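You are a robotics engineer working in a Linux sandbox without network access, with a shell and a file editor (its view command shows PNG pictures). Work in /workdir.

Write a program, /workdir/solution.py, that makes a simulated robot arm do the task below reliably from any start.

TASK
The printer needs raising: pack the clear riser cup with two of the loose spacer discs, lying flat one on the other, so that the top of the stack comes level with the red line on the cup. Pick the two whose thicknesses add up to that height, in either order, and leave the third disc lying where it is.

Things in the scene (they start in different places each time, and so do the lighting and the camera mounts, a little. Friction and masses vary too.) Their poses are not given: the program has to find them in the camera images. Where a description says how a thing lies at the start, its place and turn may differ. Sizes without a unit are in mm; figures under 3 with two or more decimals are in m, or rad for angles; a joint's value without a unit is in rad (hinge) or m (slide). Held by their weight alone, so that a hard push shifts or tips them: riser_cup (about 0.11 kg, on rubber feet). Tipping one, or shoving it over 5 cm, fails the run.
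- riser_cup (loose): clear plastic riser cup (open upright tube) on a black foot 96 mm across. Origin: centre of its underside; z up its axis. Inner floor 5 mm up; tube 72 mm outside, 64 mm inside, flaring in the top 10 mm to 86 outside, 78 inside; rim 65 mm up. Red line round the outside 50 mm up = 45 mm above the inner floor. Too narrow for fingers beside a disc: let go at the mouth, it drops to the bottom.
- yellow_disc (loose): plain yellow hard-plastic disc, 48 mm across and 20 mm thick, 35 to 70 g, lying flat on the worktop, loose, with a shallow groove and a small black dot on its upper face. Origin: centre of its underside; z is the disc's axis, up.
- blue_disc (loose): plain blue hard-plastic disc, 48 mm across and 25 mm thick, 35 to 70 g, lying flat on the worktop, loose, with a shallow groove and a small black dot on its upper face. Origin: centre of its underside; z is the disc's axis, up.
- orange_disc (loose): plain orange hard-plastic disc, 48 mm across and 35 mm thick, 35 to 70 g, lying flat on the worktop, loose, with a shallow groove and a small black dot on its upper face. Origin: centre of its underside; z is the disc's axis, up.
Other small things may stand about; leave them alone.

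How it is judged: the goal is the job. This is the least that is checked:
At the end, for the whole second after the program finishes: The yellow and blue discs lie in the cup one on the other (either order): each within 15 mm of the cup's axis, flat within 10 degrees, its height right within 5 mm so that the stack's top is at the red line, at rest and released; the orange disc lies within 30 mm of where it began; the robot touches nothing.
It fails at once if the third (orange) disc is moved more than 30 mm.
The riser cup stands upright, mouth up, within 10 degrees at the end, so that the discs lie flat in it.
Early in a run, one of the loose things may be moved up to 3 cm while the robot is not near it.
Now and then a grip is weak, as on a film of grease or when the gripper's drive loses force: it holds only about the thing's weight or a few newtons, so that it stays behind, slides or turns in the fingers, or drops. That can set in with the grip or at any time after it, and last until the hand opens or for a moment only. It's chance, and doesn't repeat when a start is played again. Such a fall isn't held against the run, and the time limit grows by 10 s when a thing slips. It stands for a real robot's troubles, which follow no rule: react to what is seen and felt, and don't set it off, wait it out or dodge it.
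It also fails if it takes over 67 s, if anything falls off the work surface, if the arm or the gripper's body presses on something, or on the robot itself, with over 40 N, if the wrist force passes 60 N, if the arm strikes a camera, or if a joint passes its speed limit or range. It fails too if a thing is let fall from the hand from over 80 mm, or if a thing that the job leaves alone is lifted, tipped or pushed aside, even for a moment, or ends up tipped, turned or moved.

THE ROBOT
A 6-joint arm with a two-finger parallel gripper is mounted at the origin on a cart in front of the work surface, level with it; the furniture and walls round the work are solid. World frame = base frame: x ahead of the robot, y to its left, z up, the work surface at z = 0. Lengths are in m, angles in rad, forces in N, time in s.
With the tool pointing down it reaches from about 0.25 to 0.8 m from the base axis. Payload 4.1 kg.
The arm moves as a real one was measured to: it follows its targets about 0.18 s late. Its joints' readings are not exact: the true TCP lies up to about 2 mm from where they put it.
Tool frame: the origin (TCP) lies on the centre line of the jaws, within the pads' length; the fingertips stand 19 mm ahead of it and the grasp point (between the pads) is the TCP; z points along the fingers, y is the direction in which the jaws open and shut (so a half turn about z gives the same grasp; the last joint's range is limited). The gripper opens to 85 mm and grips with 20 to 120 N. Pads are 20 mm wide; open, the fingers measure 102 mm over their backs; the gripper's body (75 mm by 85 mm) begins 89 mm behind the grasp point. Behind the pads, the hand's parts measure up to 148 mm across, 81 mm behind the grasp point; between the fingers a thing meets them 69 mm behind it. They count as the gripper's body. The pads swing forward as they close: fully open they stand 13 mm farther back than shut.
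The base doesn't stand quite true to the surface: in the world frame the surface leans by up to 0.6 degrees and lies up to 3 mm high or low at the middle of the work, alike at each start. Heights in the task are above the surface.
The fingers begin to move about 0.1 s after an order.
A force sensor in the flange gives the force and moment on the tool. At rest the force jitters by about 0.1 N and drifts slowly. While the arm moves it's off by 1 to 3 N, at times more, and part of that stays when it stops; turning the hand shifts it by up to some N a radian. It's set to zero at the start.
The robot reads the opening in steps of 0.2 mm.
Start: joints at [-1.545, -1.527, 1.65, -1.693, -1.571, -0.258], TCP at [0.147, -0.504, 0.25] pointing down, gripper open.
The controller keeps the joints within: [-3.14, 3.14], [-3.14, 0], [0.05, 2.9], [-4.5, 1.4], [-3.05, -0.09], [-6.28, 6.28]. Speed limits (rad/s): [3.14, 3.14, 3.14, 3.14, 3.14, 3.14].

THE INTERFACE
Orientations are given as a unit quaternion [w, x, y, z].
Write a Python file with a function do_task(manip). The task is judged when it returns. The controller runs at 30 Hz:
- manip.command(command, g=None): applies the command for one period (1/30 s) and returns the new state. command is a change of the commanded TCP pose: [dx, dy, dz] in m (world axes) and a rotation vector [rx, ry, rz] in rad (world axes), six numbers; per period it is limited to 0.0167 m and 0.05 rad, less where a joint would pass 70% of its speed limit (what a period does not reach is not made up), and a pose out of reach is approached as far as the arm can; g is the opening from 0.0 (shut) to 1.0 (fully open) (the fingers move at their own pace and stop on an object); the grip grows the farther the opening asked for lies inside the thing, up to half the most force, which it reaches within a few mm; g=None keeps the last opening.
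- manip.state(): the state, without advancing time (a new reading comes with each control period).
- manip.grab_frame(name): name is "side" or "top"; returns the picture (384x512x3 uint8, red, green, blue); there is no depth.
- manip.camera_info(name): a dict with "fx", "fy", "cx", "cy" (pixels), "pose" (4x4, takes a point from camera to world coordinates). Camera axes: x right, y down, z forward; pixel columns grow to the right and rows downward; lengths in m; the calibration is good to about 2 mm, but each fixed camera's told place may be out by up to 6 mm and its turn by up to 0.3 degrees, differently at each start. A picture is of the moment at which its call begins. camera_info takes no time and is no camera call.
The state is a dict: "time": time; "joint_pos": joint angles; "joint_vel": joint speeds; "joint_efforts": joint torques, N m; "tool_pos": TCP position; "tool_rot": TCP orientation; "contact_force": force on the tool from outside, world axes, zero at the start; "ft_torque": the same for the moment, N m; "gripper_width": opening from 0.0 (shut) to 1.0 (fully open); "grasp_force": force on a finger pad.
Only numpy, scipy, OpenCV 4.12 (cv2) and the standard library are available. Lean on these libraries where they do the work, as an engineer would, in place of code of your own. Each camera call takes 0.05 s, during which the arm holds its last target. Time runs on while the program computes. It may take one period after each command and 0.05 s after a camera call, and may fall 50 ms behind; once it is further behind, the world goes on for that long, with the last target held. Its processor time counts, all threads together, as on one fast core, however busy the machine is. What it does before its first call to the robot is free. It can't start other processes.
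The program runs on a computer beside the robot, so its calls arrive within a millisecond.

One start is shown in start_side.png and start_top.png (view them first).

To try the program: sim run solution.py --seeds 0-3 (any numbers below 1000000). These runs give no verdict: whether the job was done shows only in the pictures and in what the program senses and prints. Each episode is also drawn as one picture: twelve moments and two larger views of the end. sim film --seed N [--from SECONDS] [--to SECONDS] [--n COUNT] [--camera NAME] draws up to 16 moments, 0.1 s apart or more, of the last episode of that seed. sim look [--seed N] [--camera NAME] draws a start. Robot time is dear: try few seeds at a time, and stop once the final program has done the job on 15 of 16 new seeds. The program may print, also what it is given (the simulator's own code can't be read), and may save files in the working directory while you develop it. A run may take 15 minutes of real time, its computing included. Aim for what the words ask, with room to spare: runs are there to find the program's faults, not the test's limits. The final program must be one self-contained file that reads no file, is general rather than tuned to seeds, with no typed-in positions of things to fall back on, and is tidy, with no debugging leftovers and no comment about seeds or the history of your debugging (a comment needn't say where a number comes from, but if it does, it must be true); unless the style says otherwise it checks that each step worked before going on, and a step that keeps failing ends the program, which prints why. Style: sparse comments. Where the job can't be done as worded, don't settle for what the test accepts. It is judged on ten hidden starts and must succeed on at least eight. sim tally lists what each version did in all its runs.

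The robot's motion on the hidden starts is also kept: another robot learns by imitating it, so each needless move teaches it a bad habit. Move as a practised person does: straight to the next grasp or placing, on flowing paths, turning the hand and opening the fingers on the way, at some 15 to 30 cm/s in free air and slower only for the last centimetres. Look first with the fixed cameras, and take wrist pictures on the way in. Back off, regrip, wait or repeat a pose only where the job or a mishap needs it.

View /workdir/start_side.png

View /workdir/start_top.png

```bash
cd /workdir; ls -la; sim --help; sim run --help; sim look --help; nproc
```

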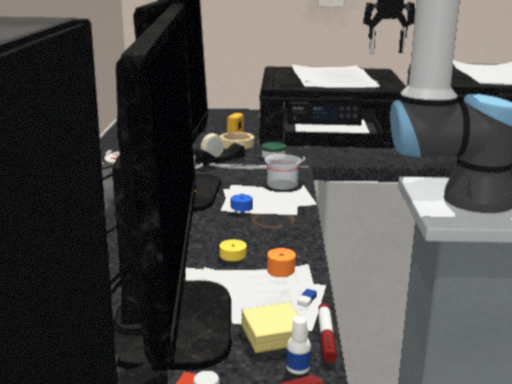

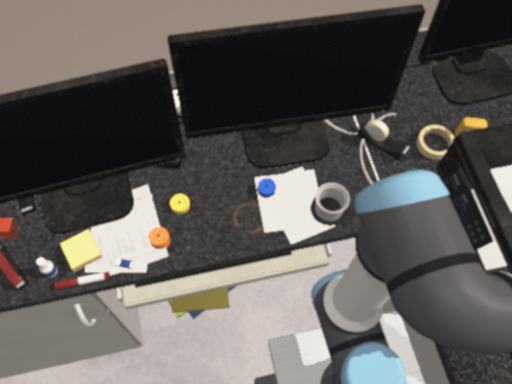

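```text
total 576
drwxr-xr-x  3 agent agent   4096 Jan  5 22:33 .
drwxr-xr-x 23 root  root    4096 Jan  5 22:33 ..
drwxr-xr-x  2 agent agent   4096 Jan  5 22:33 pics
-rw-r--r--  1 agent agent 327663 Jan  1  1970 start_side.png
-rw-r--r--  1 agent agent 248889 Jan  1  1970 start_top.png
usage: sim [-h] {run,look,film,tally} ...

positional arguments:
  {run,look,film,tally}

options:
  -h, --help            show this help message and exit
usage: sim run [-h] [--seeds SEEDS] [--film] program

positional arguments:
  program

options:
  -h, --help     show this help message and exit
  --seeds SEEDS
  --film
usage: sim look [-h] [--seed SEED] [--camera CAMERA]

options:
  -h, --help       show this help message and exit
  --seed SEED
  --camera CAMERA
4
```

```bash
cd /workdir; for s in 1 2 3 4 5 6; do sim look --seed $s; done; ls pics
mkdir -p data; cat > probe.py <<'E'
import numpy as np, cv2, pickle, time
def do_task(m):
    d={n:(m.grab_frame(n),m.camera_info(n)) for n in("top","side")}
    d['top2']=m.grab_frame('top');d['side2']=m.grab_frame('side')
    d['s']=m.state()
    print(d['s'],d['top'][1],d['side'][1])
    pickle.dump(d,open('/workdir/data/p%d.pkl'%(time.time()*1000),'wb'))
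E
sim run probe.py --seeds 0-3; ls data pics
```

```text
picture: /workdir/pics/look_1.png
picture: /workdir/pics/look_2.png
picture: /workdir/pics/look_3.png
picture: /workdir/pics/look_4.png
picture: /workdir/pics/look_5.png
picture: /workdir/pics/look_6.png
look_1.png
look_2.png
look_3.png
look_4.png
look_5.png
look_6.png
seed 0: ran (1.5 s)
  peaks (forces smoothed over 0.04 s; joint_speed as a share of its limit): {'wrist_N': 0.02, 'joint_speed': 0.0}
  printed:
    {'time': 0.2, 'joint_pos': array([-1.545096, -1.527096,  1.649592, -1.6932  , -1.5708  , -0.258096]), 'joint_vel': array([-4.68700077e-04,  1.03624126e-04,  1.99542283e-04,  7.50936703e-05,
           -4.50154973e-05,  5.35787636e-05]), 'joint_efforts': array([ 1.84822100e-01, -2.53248324e+01, -2.29189245e+01, -2.50116940e+00,
            1.21704146e-02, -3.28994029e-02]), 'tool_pos': array([ 0.1469988 , -0.50399157,  0.25016058]), 'tool_rot': array([-3.50674307e-05,  8.00000664e-01, -5.99999112e-01, -3.00783589e-05]), 'contact_force': array([-0.18868421, -0.04666633, -0.19895859]), 'ft_torque': array([-0.00211294,  0.00177098, -0.00255754]), 'grasp_force': 0.0, 'gripper_width': 0.9990632318501169} {'fx': 524.9377281127117, 'fy': 524.9377281127117, 'cx': 251.66911692617327, 'cy': 206.72469803229183, 'pose': array([[-0.21514157, -0.87203598,  0.43962183, -0.08917547],
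           [-0.97651303,  0.18671229, -0.10752129,  0.28927376],
           [ 0.01167963, -0.45242874, -0.89172407,  1.21139588],
           [ 0.        ,  0.        ,  0.        ,  1.        ]])} {'fx': 646.0896586668505, 'fy': 646.0896586668505, 'cx': 266.6146356037821, 'cy': 197.96783287574985, 'pose': array([[-0.9996711 ,  0.00328472,  0.02543414,  0.43649144],
           [-0.02258294,  0.35723368, -0.93374199,  1.36590797],
           [-0.01215301, -0.93400926, -0.35704201,  0.51459581],
           [ 0.        ,  0.        ,  0.        ,  1.        ]])}
seed 1: ran (1.5 s)
  peaks (forces smoothed over 0.04 s; joint_speed as a share of its limit): {'wrist_N': 0.02, 'joint_speed': 0.0}
  printed:
    {'time': 0.2, 'joint_pos': array([-1.545108, -1.527096,  1.649604, -1.6932  , -1.5708  , -0.258096]), 'joint_vel': array([ 5.80628258e-06, -1.50317569e-04, -6.55473470e-04, -4.64697914e-04,
            2.48438539e-04, -1.15148889e-04]), 'joint_efforts': array([ 1.56902746e-01, -2.53008402e+01, -2.29398213e+01, -2.51058710e+00,
            7.72977401e-03, -2.56102458e-03]), 'tool_pos': array([ 0.14699265, -0.50398929,  0.25015472]), 'tool_rot': array([-3.97735415e-05,  7.99997064e-01, -6.00003912e-01, -3.38002742e-05]), 'contact_force': array([-0.06911703, -0.06407398, -0.13636728]), 'ft_torque': array([-0.00026137, -0.0010006 ,  0.00194552]), 'grasp_force': 0.0, 'gripper_width': 0.9990632318501169} {'fx': 524.9377281127117, 'fy': 524.9377281127117, 'cx': 251.66911692617327, 'cy': 206.72469803229183, 'pose': array([[-0.26502467, -0.86856005,  0.41876648, -0.08940092],
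           [-0.96423791,  0.23993258, -0.11259491,  0.27854341],
           [-0.00268028, -0.43363095, -0.90108658,  1.20700821],
           [ 0.        ,  0.        ,  0.        ,  1.        ]])} {'fx': 646.0896586668505, 'fy': 646.0896586668505, 'cx': 266.6146356037821, 'cy': 197.96783287574985, 'pose': array([[-0.99995041,  0.00414887,  0.00905287,  0.45408251],
           [-0.00683434,  0.37527921, -0.92688662,  1.3711073 ],
           [-0.00724288, -0.92690253, -0.37523224,  0.53774605],
           [ 0.        ,  0.        ,  0.        ,  1.        ]])}
seed 2: ran (1.5 s)
  peaks (forces smoothed over 0.04 s; joint_speed as a share of its limit): {'wrist_N': 0.02, 'joint_speed': 0.0}
  printed:
    {'time': 0.2, 'joint_pos': array([-1.545108, -1.527096,  1.649592, -1.6932  , -1.5708  , -0.258108]), 'joint_vel': array([-0.00078692,  0.00106355, -0.00019324,  0.00021932,  0.00140888,
           -0.00045314]), 'joint_efforts': array([ 1.45394606e-01, -2.52953252e+01, -2.29294657e+01, -2.49716569e+00,
           -3.40190855e-02,  1.36994800e-02]), 'tool_pos': array([ 0.14699276, -0.50399334,  0.25016058]), 'tool_rot': array([-3.50677916e-05,  8.00000664e-01, -5.99999112e-01, -3.00779381e-05]), 'contact_force': array([-0.09982261, -0.13574602, -0.19828026]), 'ft_torque': array([ 0.00256372,  0.00345533, -0.00474804]), 'grasp_force': 0.0, 'gripper_width': 0.9990632318501169} {'fx': 524.9377281127117, 'fy': 524.9377281127117, 'cx': 251.66911692617327, 'cy': 206.72469803229183, 'pose': array([[-0.23975903, -0.86956054,  0.43171758, -0.10311806],
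           [-0.97081314,  0.2175478 , -0.10096934,  0.27127791],
           [-0.00612025, -0.44332541, -0.89633985,  1.23594865],
           [ 0.        ,  0.        ,  0.        ,  1.        ]])} {'fx': 646.0896586668505, 'fy': 646.0896586668505, 'cx': 266.6146356037821, 'cy': 197.96783287574985, 'pose': array([[-0.99956509,  0.01373806,  0.02609384,  0.45915974],
           [-0.01911601,  0.37190758, -0.92807291,  1.36601081],
           [-0.02245442, -0.9281681 , -0.37148322,  0.53287669],
           [ 0.        ,  0.        ,  0.        ,  1.        ]])}
seed 3: ran (1.5 s)
  peaks (forces smoothed over 0.04 s; joint_speed as a share of its limit): {'wrist_N': 0.02, 'joint_speed': 0.0}
  printed:
    {'time': 0.2, 'joint_pos': array([-1.545096, -1.527096,  1.649604, -1.6932  , -1.5708  , -0.258096]), 'joint_vel': array([ 6.52196684e-04, -2.39118012e-04, -1.12330229e-04, -6.59045674e-05,
           -1.27932840e-04, -6.72053107e-04]), 'joint_efforts': array([ 1.63656617e-01, -2.53807293e+01, -2.28891541e+01, -2.49342217e+00,
           -1.01514025e-03,  4.99799143e-02]), 'tool_pos': array([ 0.1469987 , -0.50398753,  0.25015472]), 'tool_rot': array([-3.97733387e-05,  8.00000664e-01, -5.99999112e-01, -3.38005128e-05]), 'contact_force': array([ 0.02169286, -0.13430954,  0.03822655]), 'ft_torque': array([-0.00100824, -0.00259739, -0.00149401]), 'grasp_force': 0.0, 'gripper_width': 0.9990632318501169} {'fx': 524.9377281127117, 'fy': 524.9377281127117, 'cx': 251.66911692617327, 'cy': 206.72469803229183, 'pose': array([[-0.21867135, -0.87874006,  0.42426259, -0.08786967],
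           [-0.97577426,  0.19384744, -0.10142861,  0.27080623],
           [ 0.00688716, -0.43616404, -0.89984082,  1.23086381],
           [ 0.        ,  0.        ,  0.        ,  1.        ]])} {'fx': 646.0896586668505, 'fy': 646.0896586668505, 'cx': 266.6146356037821, 'cy': 197.96783287574985, 'pose': array([[-0.99857582, -0.0412626 ,  0.03381915,  0.4361111 ],
           [-0.046844  ,  0.37473438, -0.92594804,  1.36352461],
           [ 0.02553383, -0.92621355, -0.3761336 ,  0.52960407],
           [ 0.        ,  0.        ,  0.        ,  1.        ]])}
4 run
data:
p1799188497933.pkl
p1799188497981.pkl
p1799188497990.pkl
p1799188498550.pkl

pics:
look_1.png
look_2.png
look_3.png
look_4.png
look_5.png
look_6.png
```

```bash
cd /workdir; python3 -c "
import cv2,numpy as np
im=[cv2.imread(f'pics/look_{i}.png') for i in range(1,7)]
print(im[0].shape)
cv2.imwrite('m.png',np.vstack([np.hstack(im[i:i+2]) for i in (0,2,4)]))"
```

View /workdir/m.png

```text
(384, 512, 3)
```

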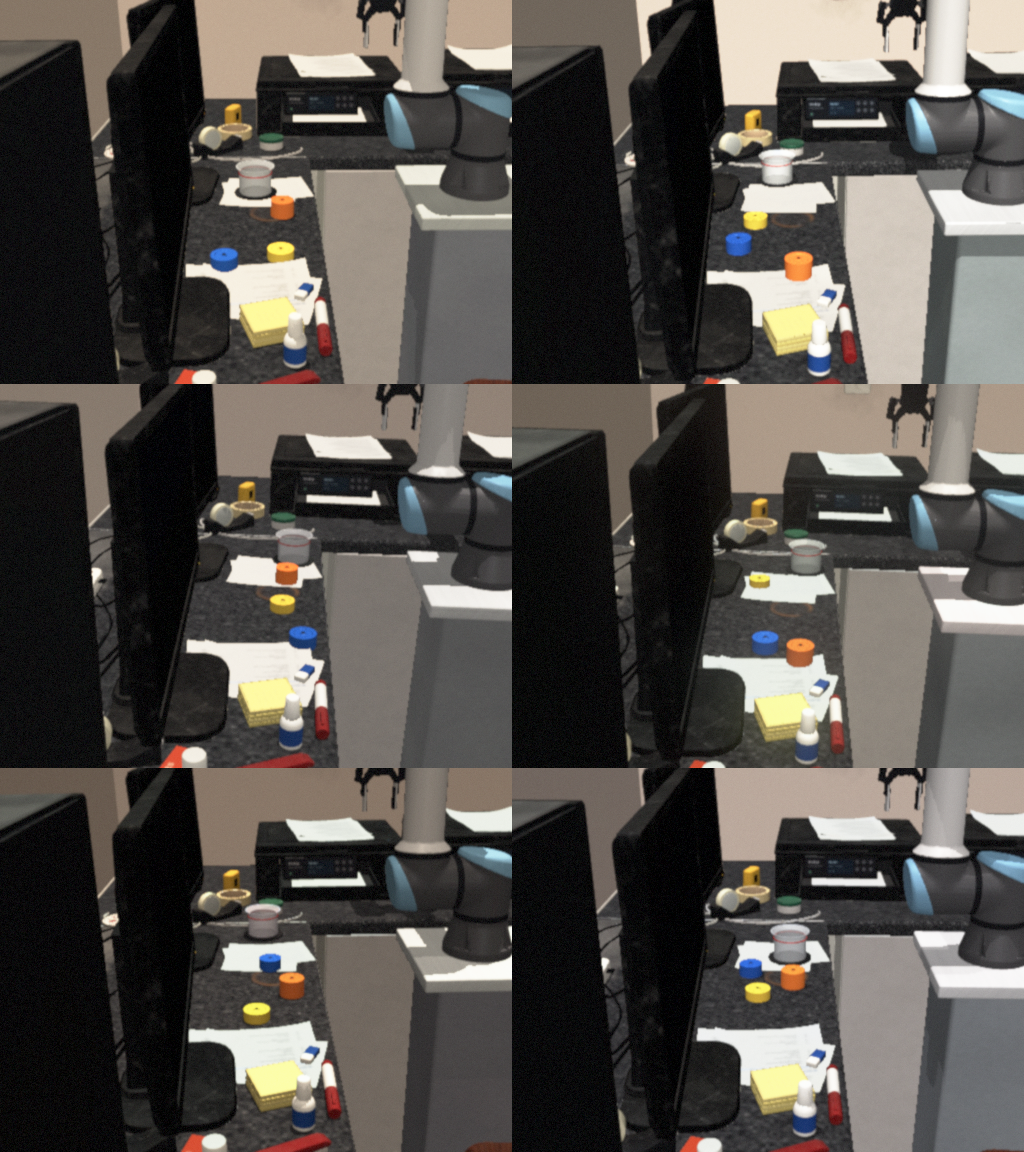

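```bash
cd /workdir; for s in 1 2 3 4 5 6 7 8 9 10 11 12; do sim look --seed $s --camera top; done >/dev/null; ls pics;  python3 -c "
import cv2,numpy as np,glob
im=[cv2.imread(sorted(glob.glob(f'pics/look_{i}.png')+glob.glob(f'pics/look_{i}_*.png'))[-1]) for i in range(1,13)]
cv2.imwrite('m.png',np.vstack([np.hstack(im[i:i+3]) for i in (0,3,6,9)]))
import pickle
r=[]
for f in sorted(glob.glob('data/p*')):
    d=pickle.load(open(f,'rb'))
    r.append(np.hstack([cv2.resize(d['top'][0][140:270,130:400],None,fx=3.5,fy=3.5,interpolation=cv2.INTER_CUBIC),cv2.resize(d['side'][0][140:270,190:340],None,fx=3.5,fy=3.5,interpolation=cv2.INTER_CUBIC)]))
cv2.imwrite('z.png',np.vstack(r)[...,::-1])
"
```

View /workdir/m.png

View /workdir/z.png

```text
look_1.png
look_10.png
look_11.png
look_12.png
look_13.png
look_14.png
look_15.png
look_16.png
look_17.png
look_18.png
look_2.png
look_3.png
look_4.png
look_5.png
look_6.png
look_7.png
look_8.png
look_9.png
```

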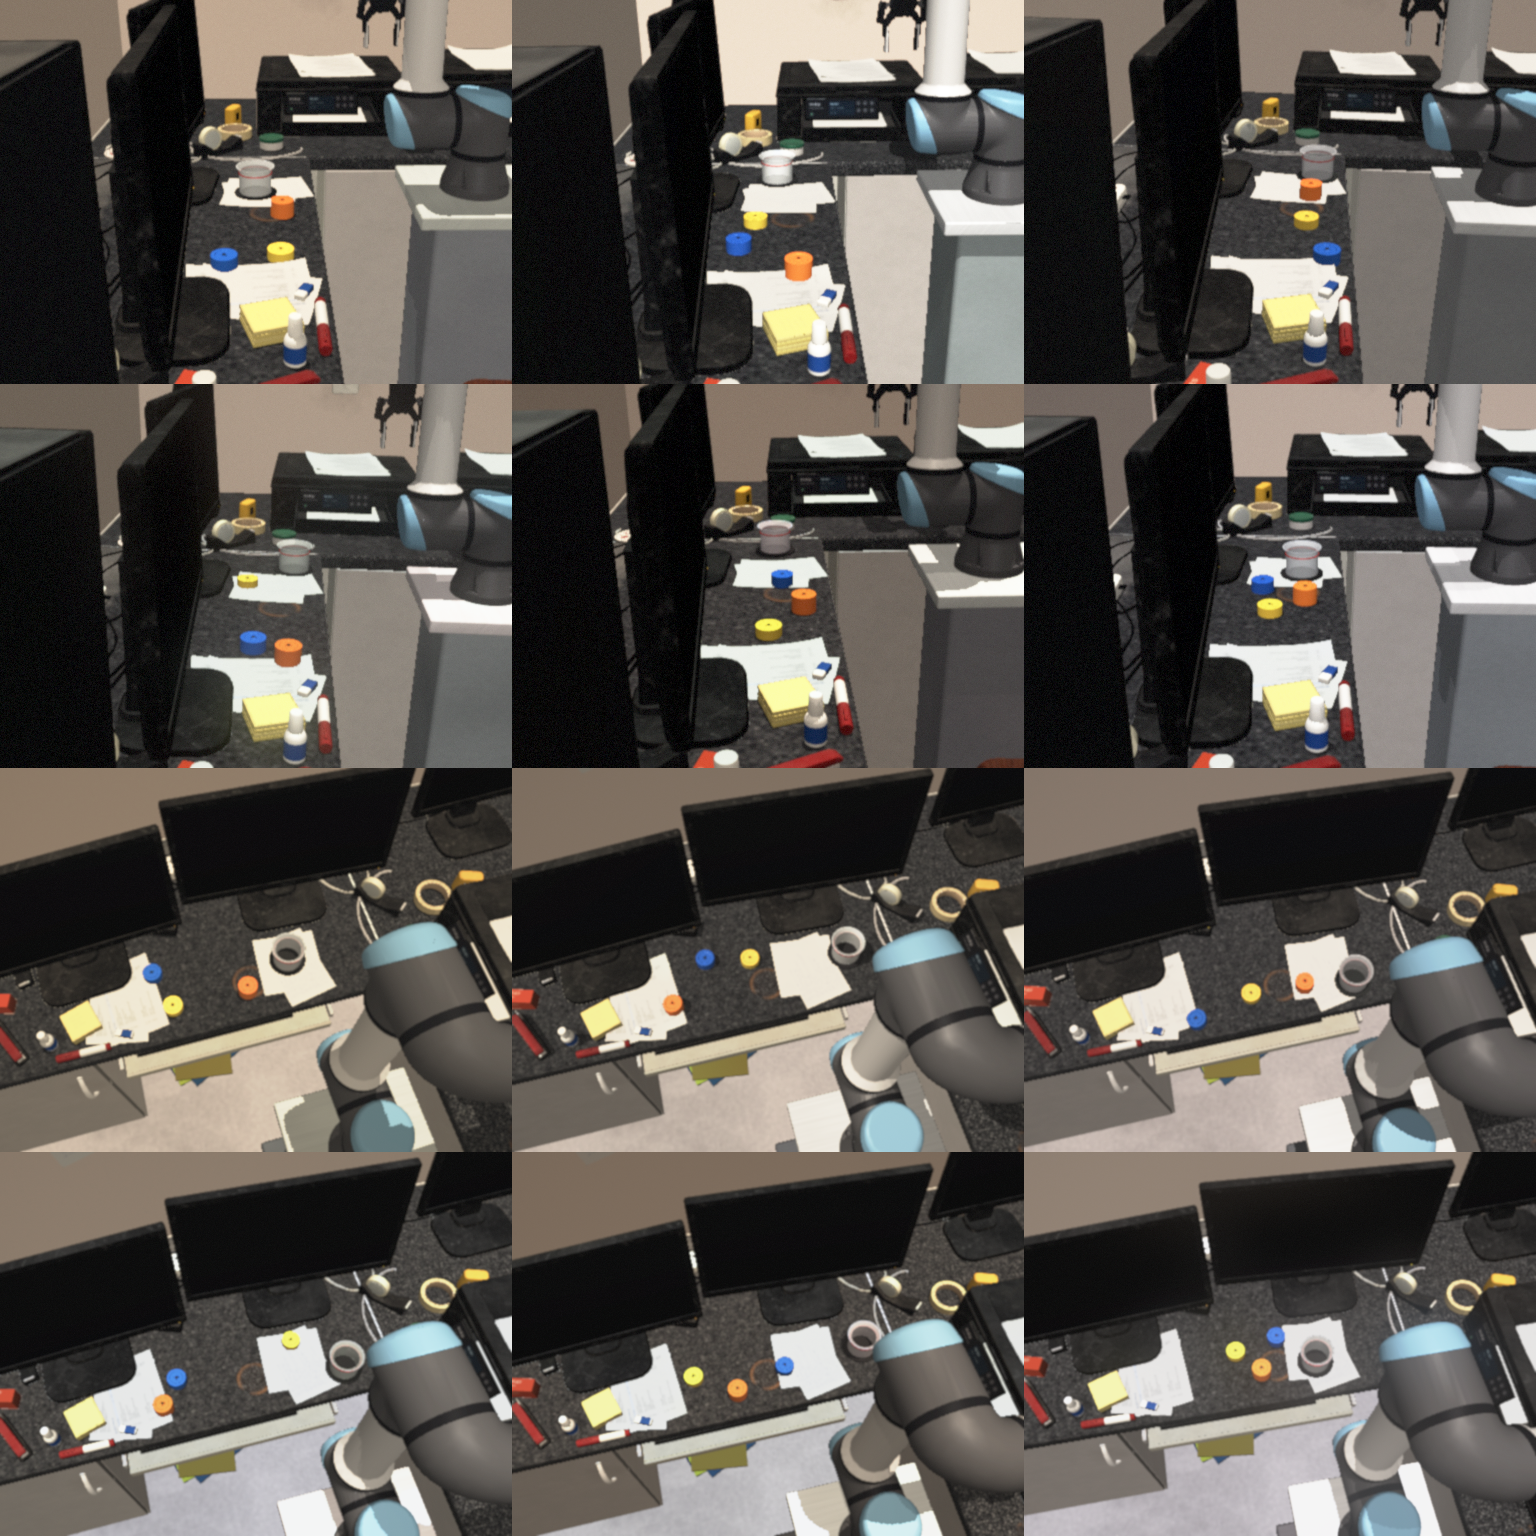

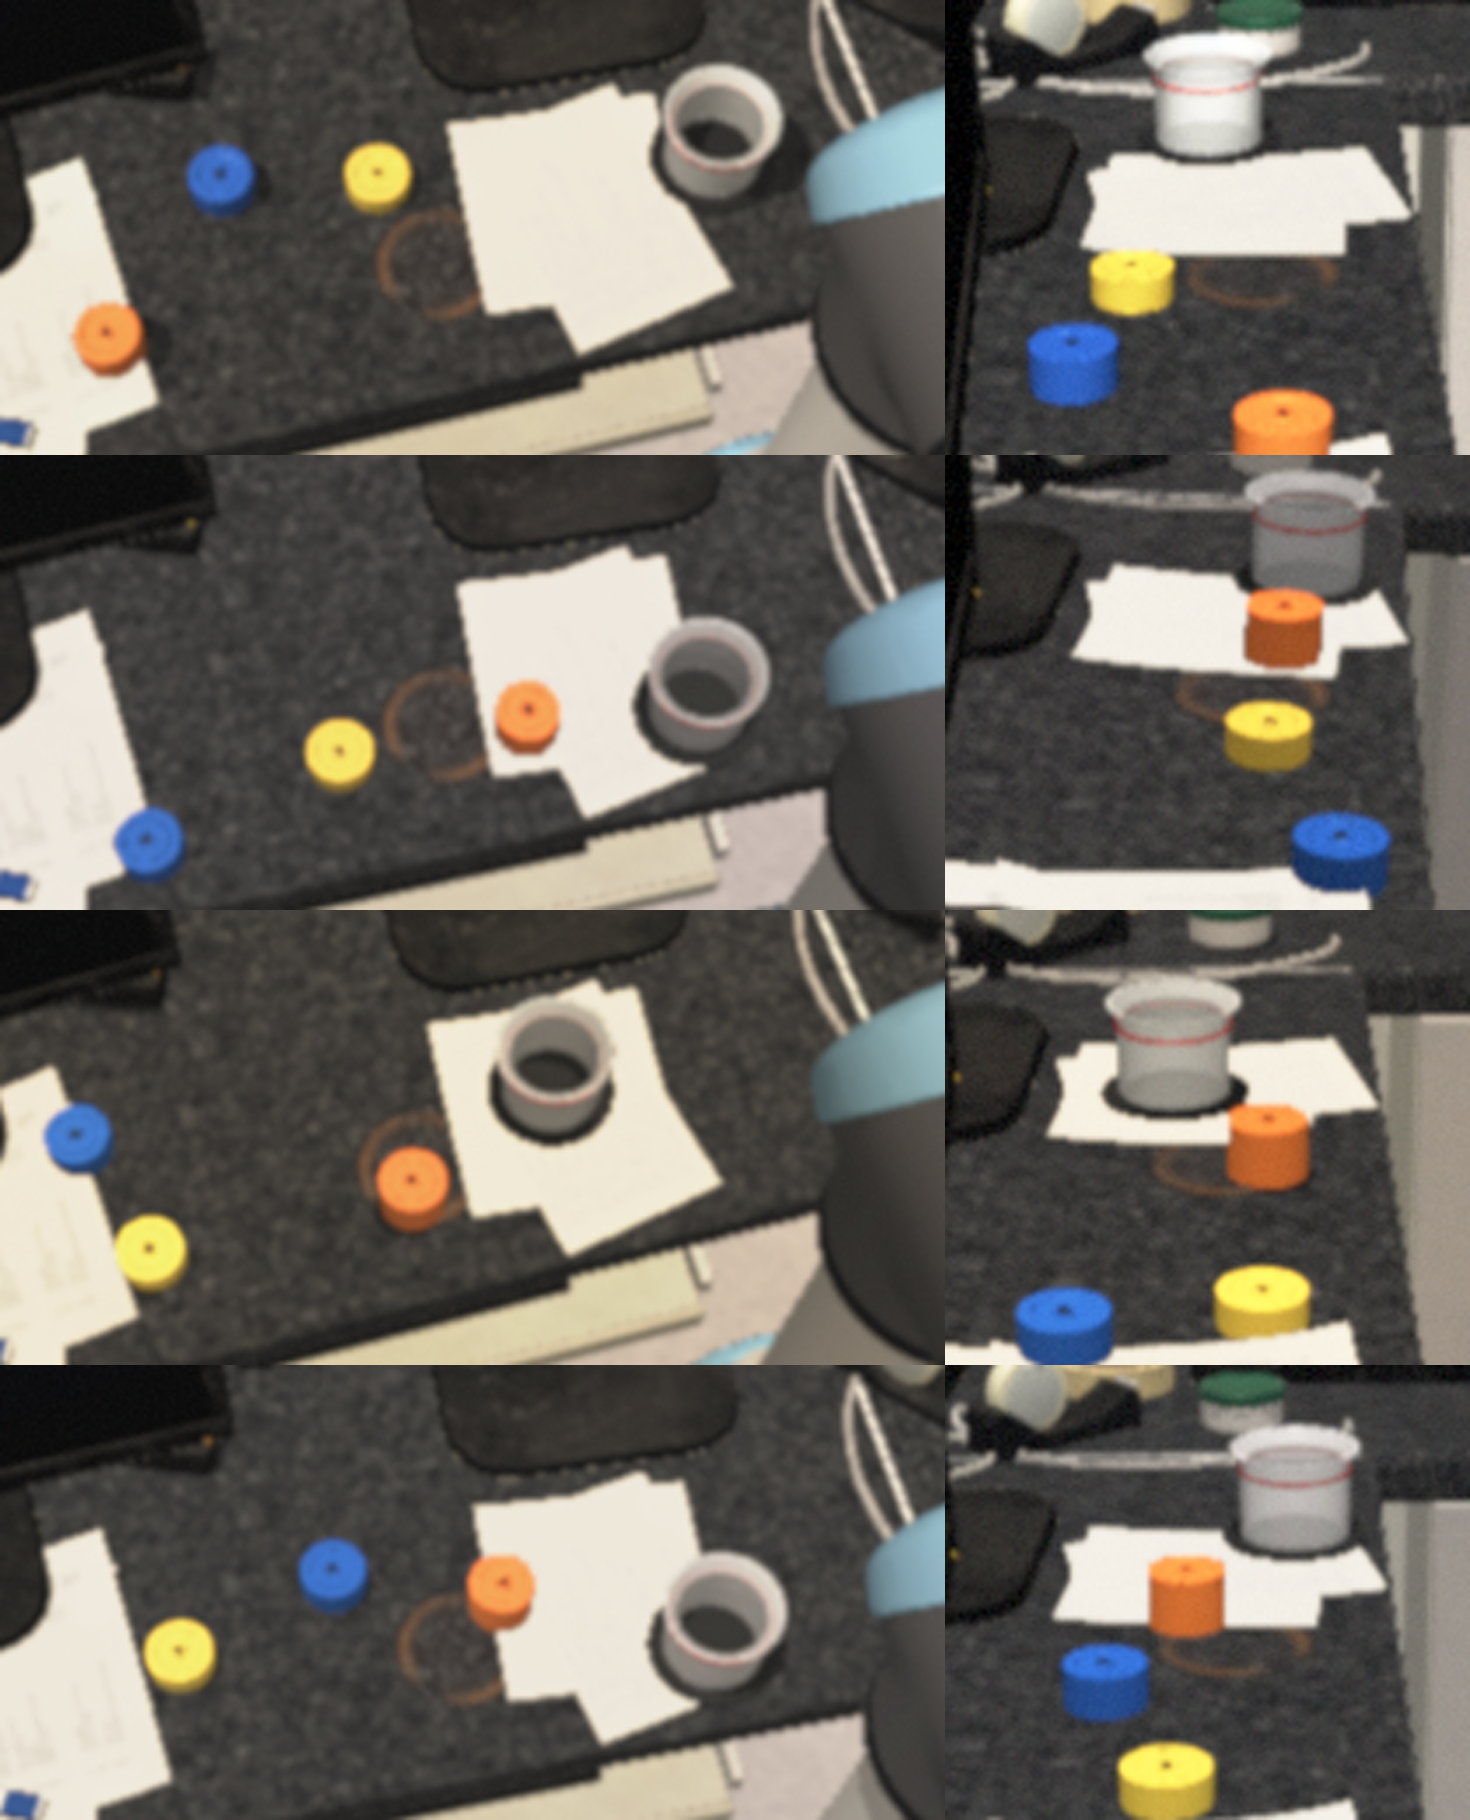

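```bash
cd /workdir; cat > t1.py <<'E'
import cv2,numpy as np,glob,pickle
def P(c):
    K=np.array([[c['fx'],0,c['cx']],[0,c['fy'],c['cy']],[0,0,1]]);return K@np.linalg.inv(c['pose'])[:3]
rows=[];r2=[]
for f in sorted(glob.glob('data/p*')):
    d=pickle.load(open(f,'rb'));r=[];q=[]
    for n in('top','side'):
        im,c=d[n];p=P(c)
        A=np.array([[0,-.002,.8],[-.002,0,.8],[0,0,0.0],[0,0,1]])
        w=cv2.warpPerspective(im,p@A,(700,300),flags=cv2.WARP_INVERSE_MAP|cv2.INTER_LINEAR)
        w[::50]=(0,120,0);w[:,::50]=(0,120,0);w[:,400]=255
        r.append(w)
        a=im.astype(np.float32);red=a[...,0]-(a[...,1]+a[...,2])/2
        s=(slice(150,250),slice(260,370)) if n=='top' else (slice(130,230),slice(220,330))
        q+= [cv2.resize(np.dstack([np.clip(red[s]*4+60,0,255).astype('u1')]*3),None,fx=4,fy=4,interpolation=0),cv2.resize(im[s],None,fx=4,fy=4,interpolation=0)]
        print(n,np.std(a-d[n+'2'],axis=(0,1))/1.41)
    rows.append(np.hstack(r));r2.append(np.hstack(q))
cv2.imwrite('m.png',np.vstack(rows)[...,::-1]);cv2.imwrite('z.png',np.vstack(r2)[...,::-1])
E
python3 t1.py
```

View /workdir/m.png

View /workdir/z.png

```text
top [0.8322659  0.84393483 0.8642663 ]
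side [3.0296857 3.0833972 3.067604 ]
top [0.8406109 0.8543381 0.8664153]
side [3.0963745 3.148407  3.141467 ]
top [0.8462774 0.8506391 0.8791365]
side [3.0376556 3.075315  3.0435474]
top [0.8478752  0.8582036  0.87375844]
side [2.9730546 3.0225317 3.0169454]
```

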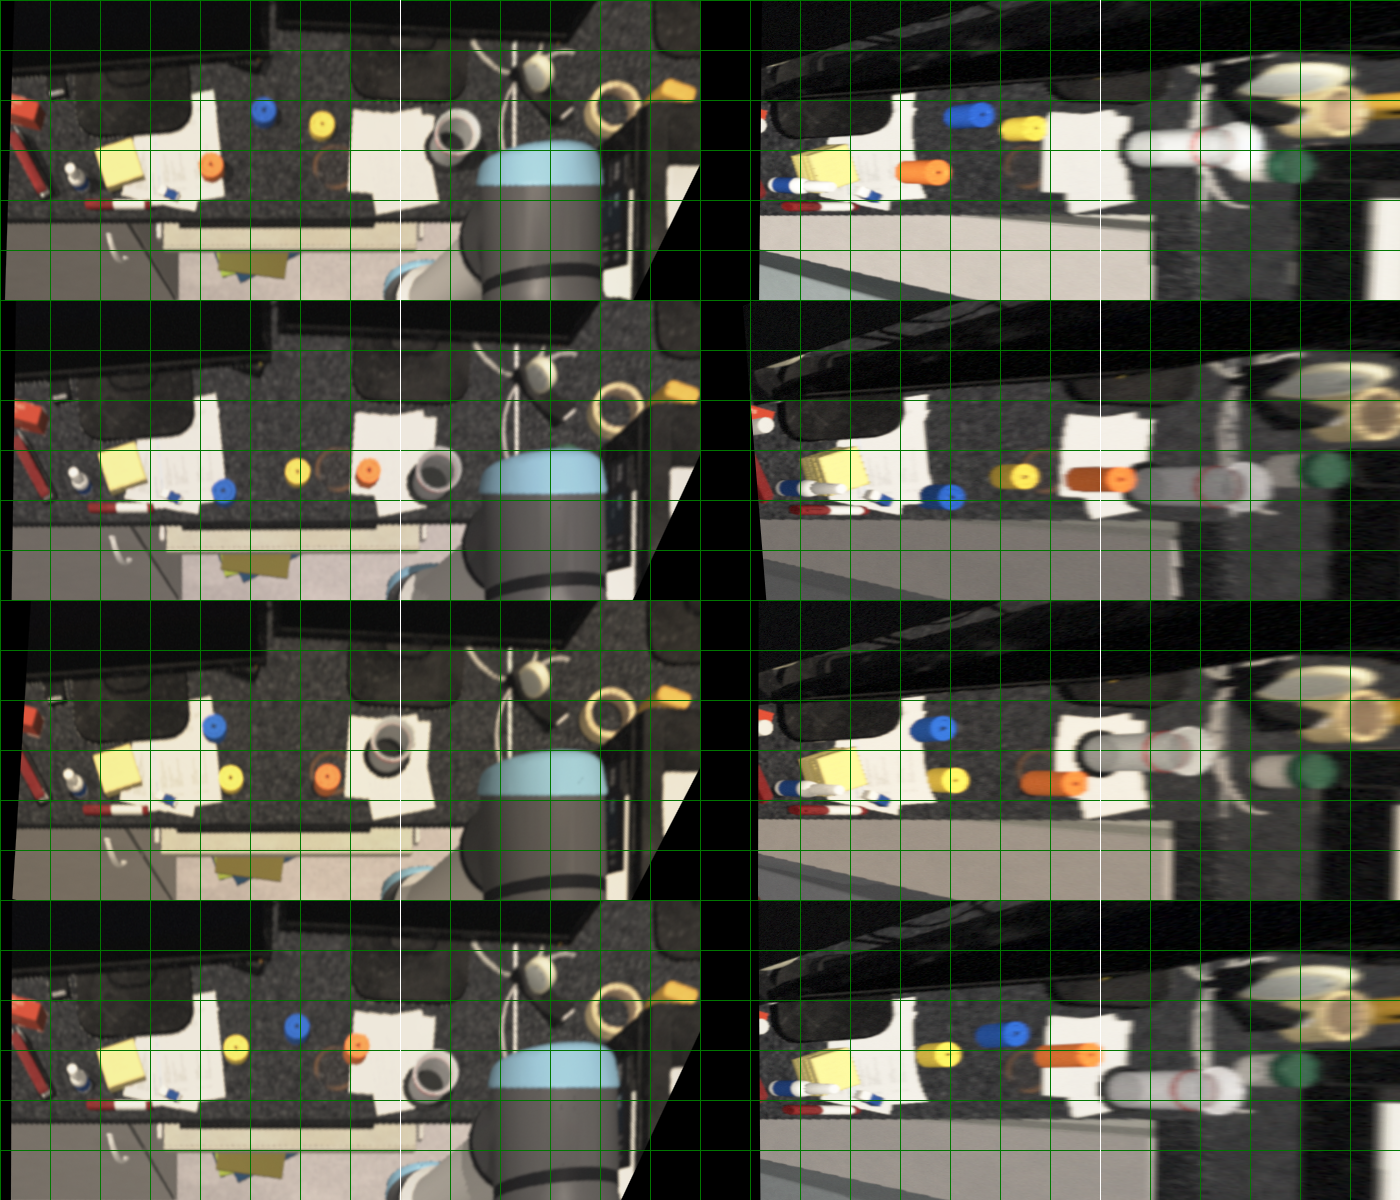

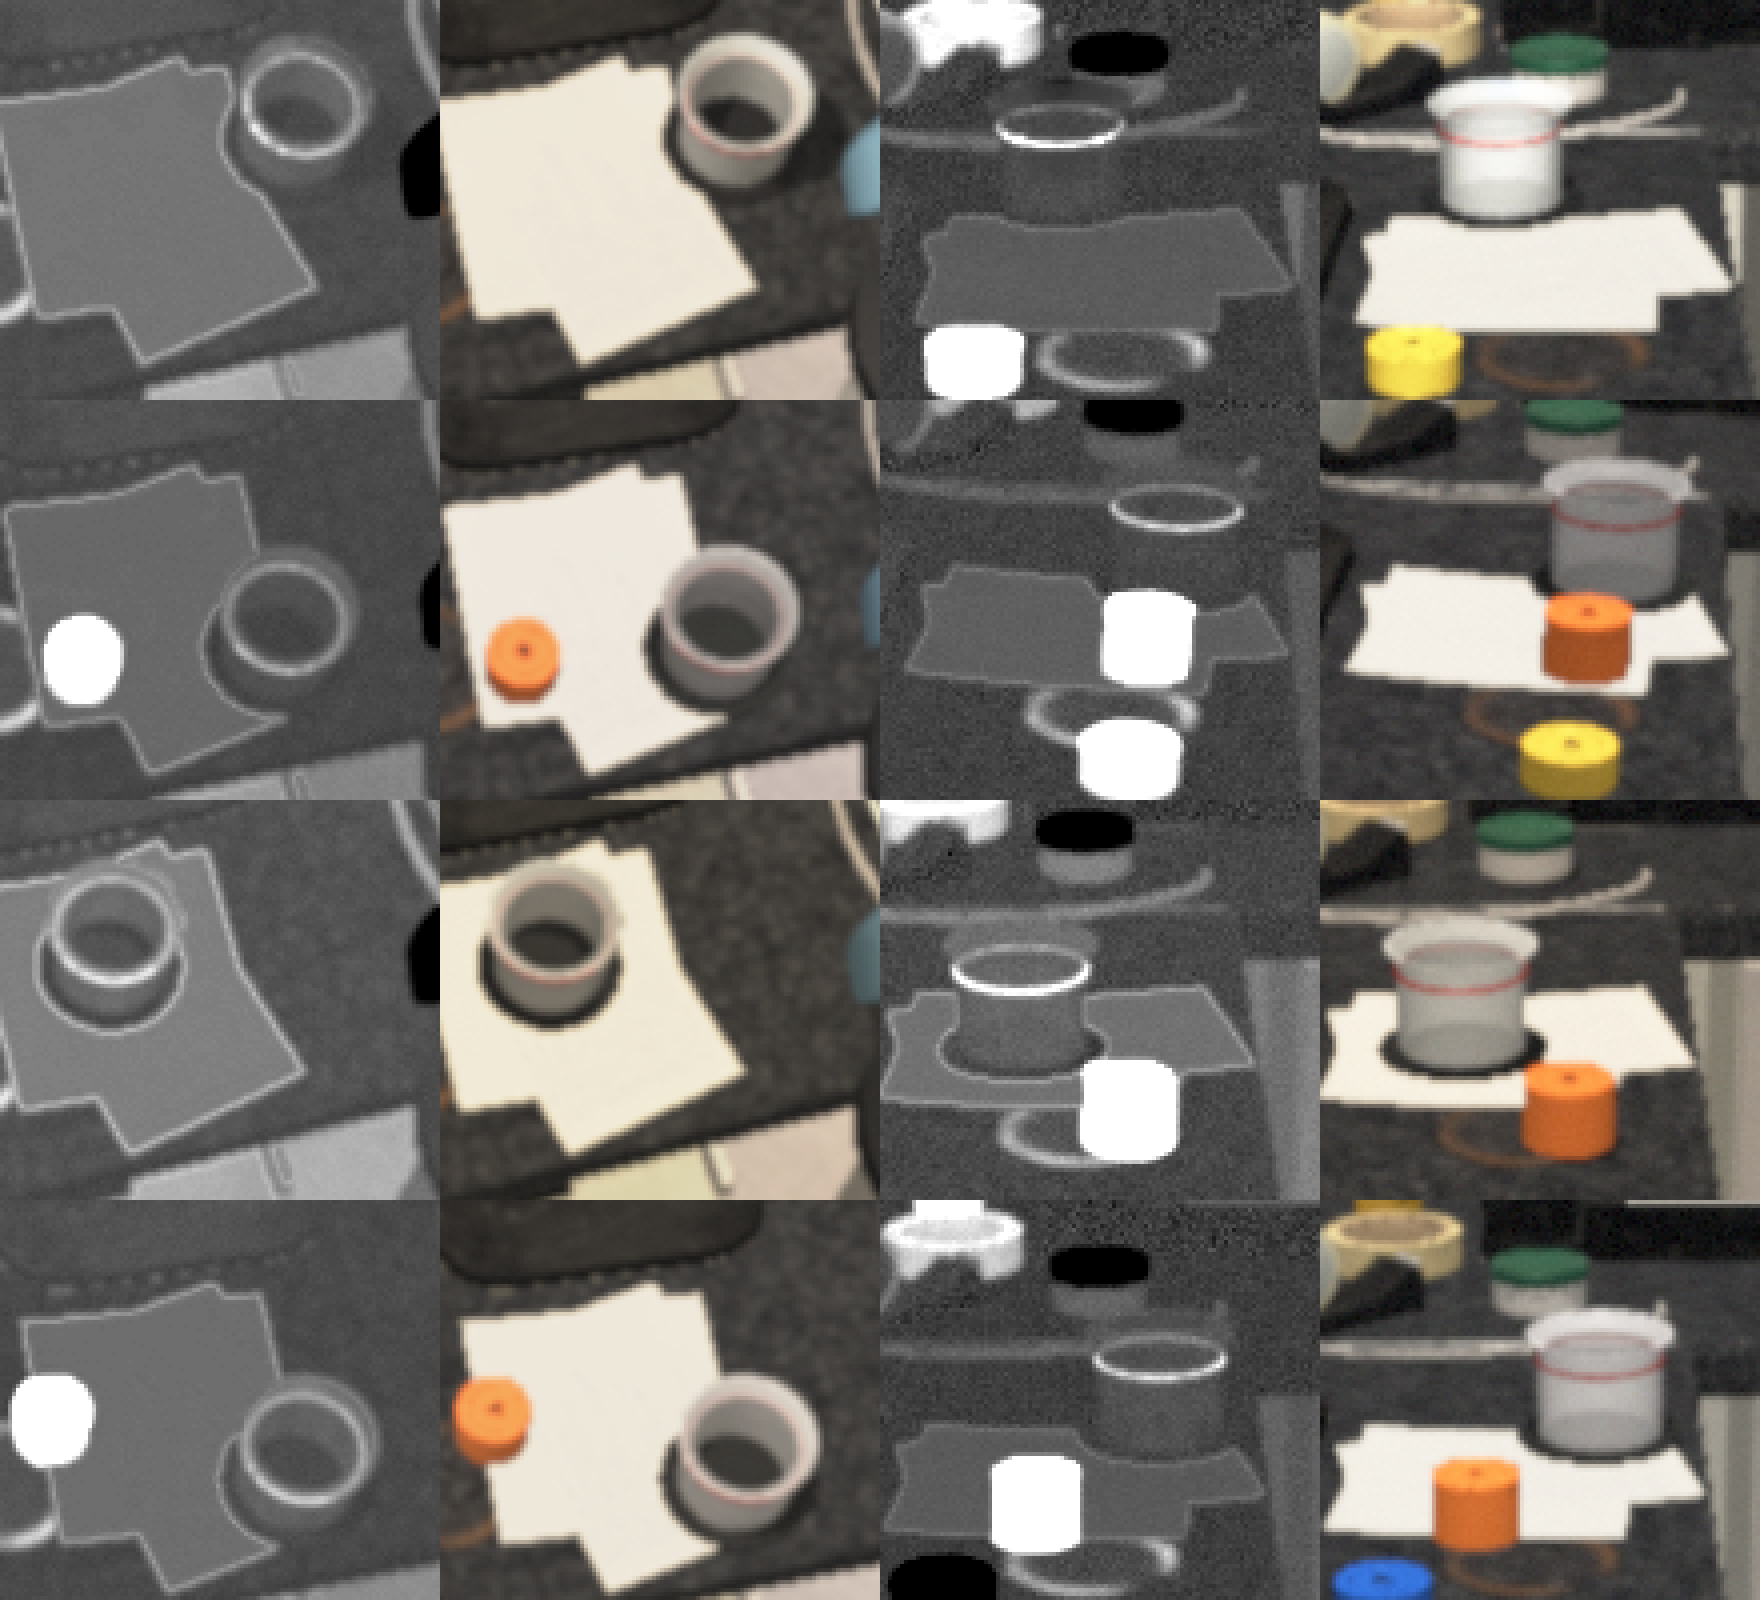

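```bash
cd /workdir; cat > t2.py <<'E'
import cv2,numpy as np,glob,pickle
def P(c):
    K=np.array([[c['fx'],0,c['cx']],[0,c['fy'],c['cy']],[0,0,1]]);return K@np.linalg.inv(c['pose'])[:3]
d=pickle.load(open(sorted(glob.glob('data/p*'))[3],'rb'))
o=[]
for n in('top','side'):
    im=(255*(d[n][0]/255.)**.45).astype('u1'); o.append(cv2.resize(im,None,fx=2,fy=2))
cv2.imwrite('m.png',np.hstack(o)[...,::-1])
def ray(n,u,v,z):
    c=d[n][1];r=c['pose'][:3,:3]@[(u-c['cx'])/c['fx'],(v-c['cy'])/c['fy'],1];t=c['pose'][:3,3];return t+r*(z-t[2])/r[2]
for nm,uv,zs in[('m1 TR',(163,62),(.35,.4,.45)),('m1 BR',(184,157),(.05,.1,.15)),('m1 TL',(0,100),(.35,.4,.45)),('m2 TL',(170,37),(.35,.4,.45)),('m2 TR',(423,9),(.35,.4,.45)),('m2 BR',(390,110),(.05,.1,.15)),('m2 BL',(186,135),(.05,.1,.15)),('printer',(456,135),(.1,.15,.2))]:
    for z in zs:
        p=ray('top',*uv,z);q=P(d['side'][1])@np.r_[p,1];print(nm,p.round(3),(q[:2]/q[2]*2+[1024,0]).round())
E
python3 t2.py
```

View /workdir/m.png

```text
m1 TR [0.713 0.296 0.35 ] [1253.  120.]
m1 TR [0.667 0.296 0.4  ] [1305.   57.]
m1 TR [0.62  0.295 0.45 ] [1358.   -8.]
m1 BR [0.662 0.29  0.05 ] [1343.  451.]
m1 BR [0.63 0.29 0.1 ] [1374.  400.]
m1 BR [0.597 0.29  0.15 ] [1407.  347.]
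m1 TL [0.681 0.634 0.35 ] [1167.  211.]
m1 TL [0.636 0.614 0.4  ] [1244.  118.]
m1 TL [0.592 0.594 0.45 ] [1321.   25.]
m2 TL [0.781 0.271 0.35 ] [1180.  116.]
m2 TL [0.731 0.272 0.4  ] [1234.   54.]
m2 TL [0.68  0.273 0.45 ] [1289.   -9.]
m2 TR [ 0.749 -0.307  0.35 ] [1341.   45.]
m2 TR [ 0.7   -0.272  0.4  ] [1373.    5.]
m2 TR [ 0.651 -0.238  0.45 ] [1407.  -37.]
m2 BR [ 0.695 -0.287  0.05 ] [1395.  279.]
m2 BR [ 0.661 -0.262  0.1  ] [1416.  247.]
m2 BR [ 0.627 -0.237  0.15 ] [1438.  213.]
m2 BL [0.729 0.274 0.05 ] [1273.  445.]
m2 BL [0.694 0.275 0.1  ] [1307.  394.]
m2 BL [0.659 0.275 0.15 ] [1341.  342.]
printer [ 0.55  -0.402  0.1  ] [1508.  221.]
printer [ 0.522 -0.371  0.15 ] [1527.  190.]
printer [ 0.493 -0.34   0.2  ] [1547.  157.]
```

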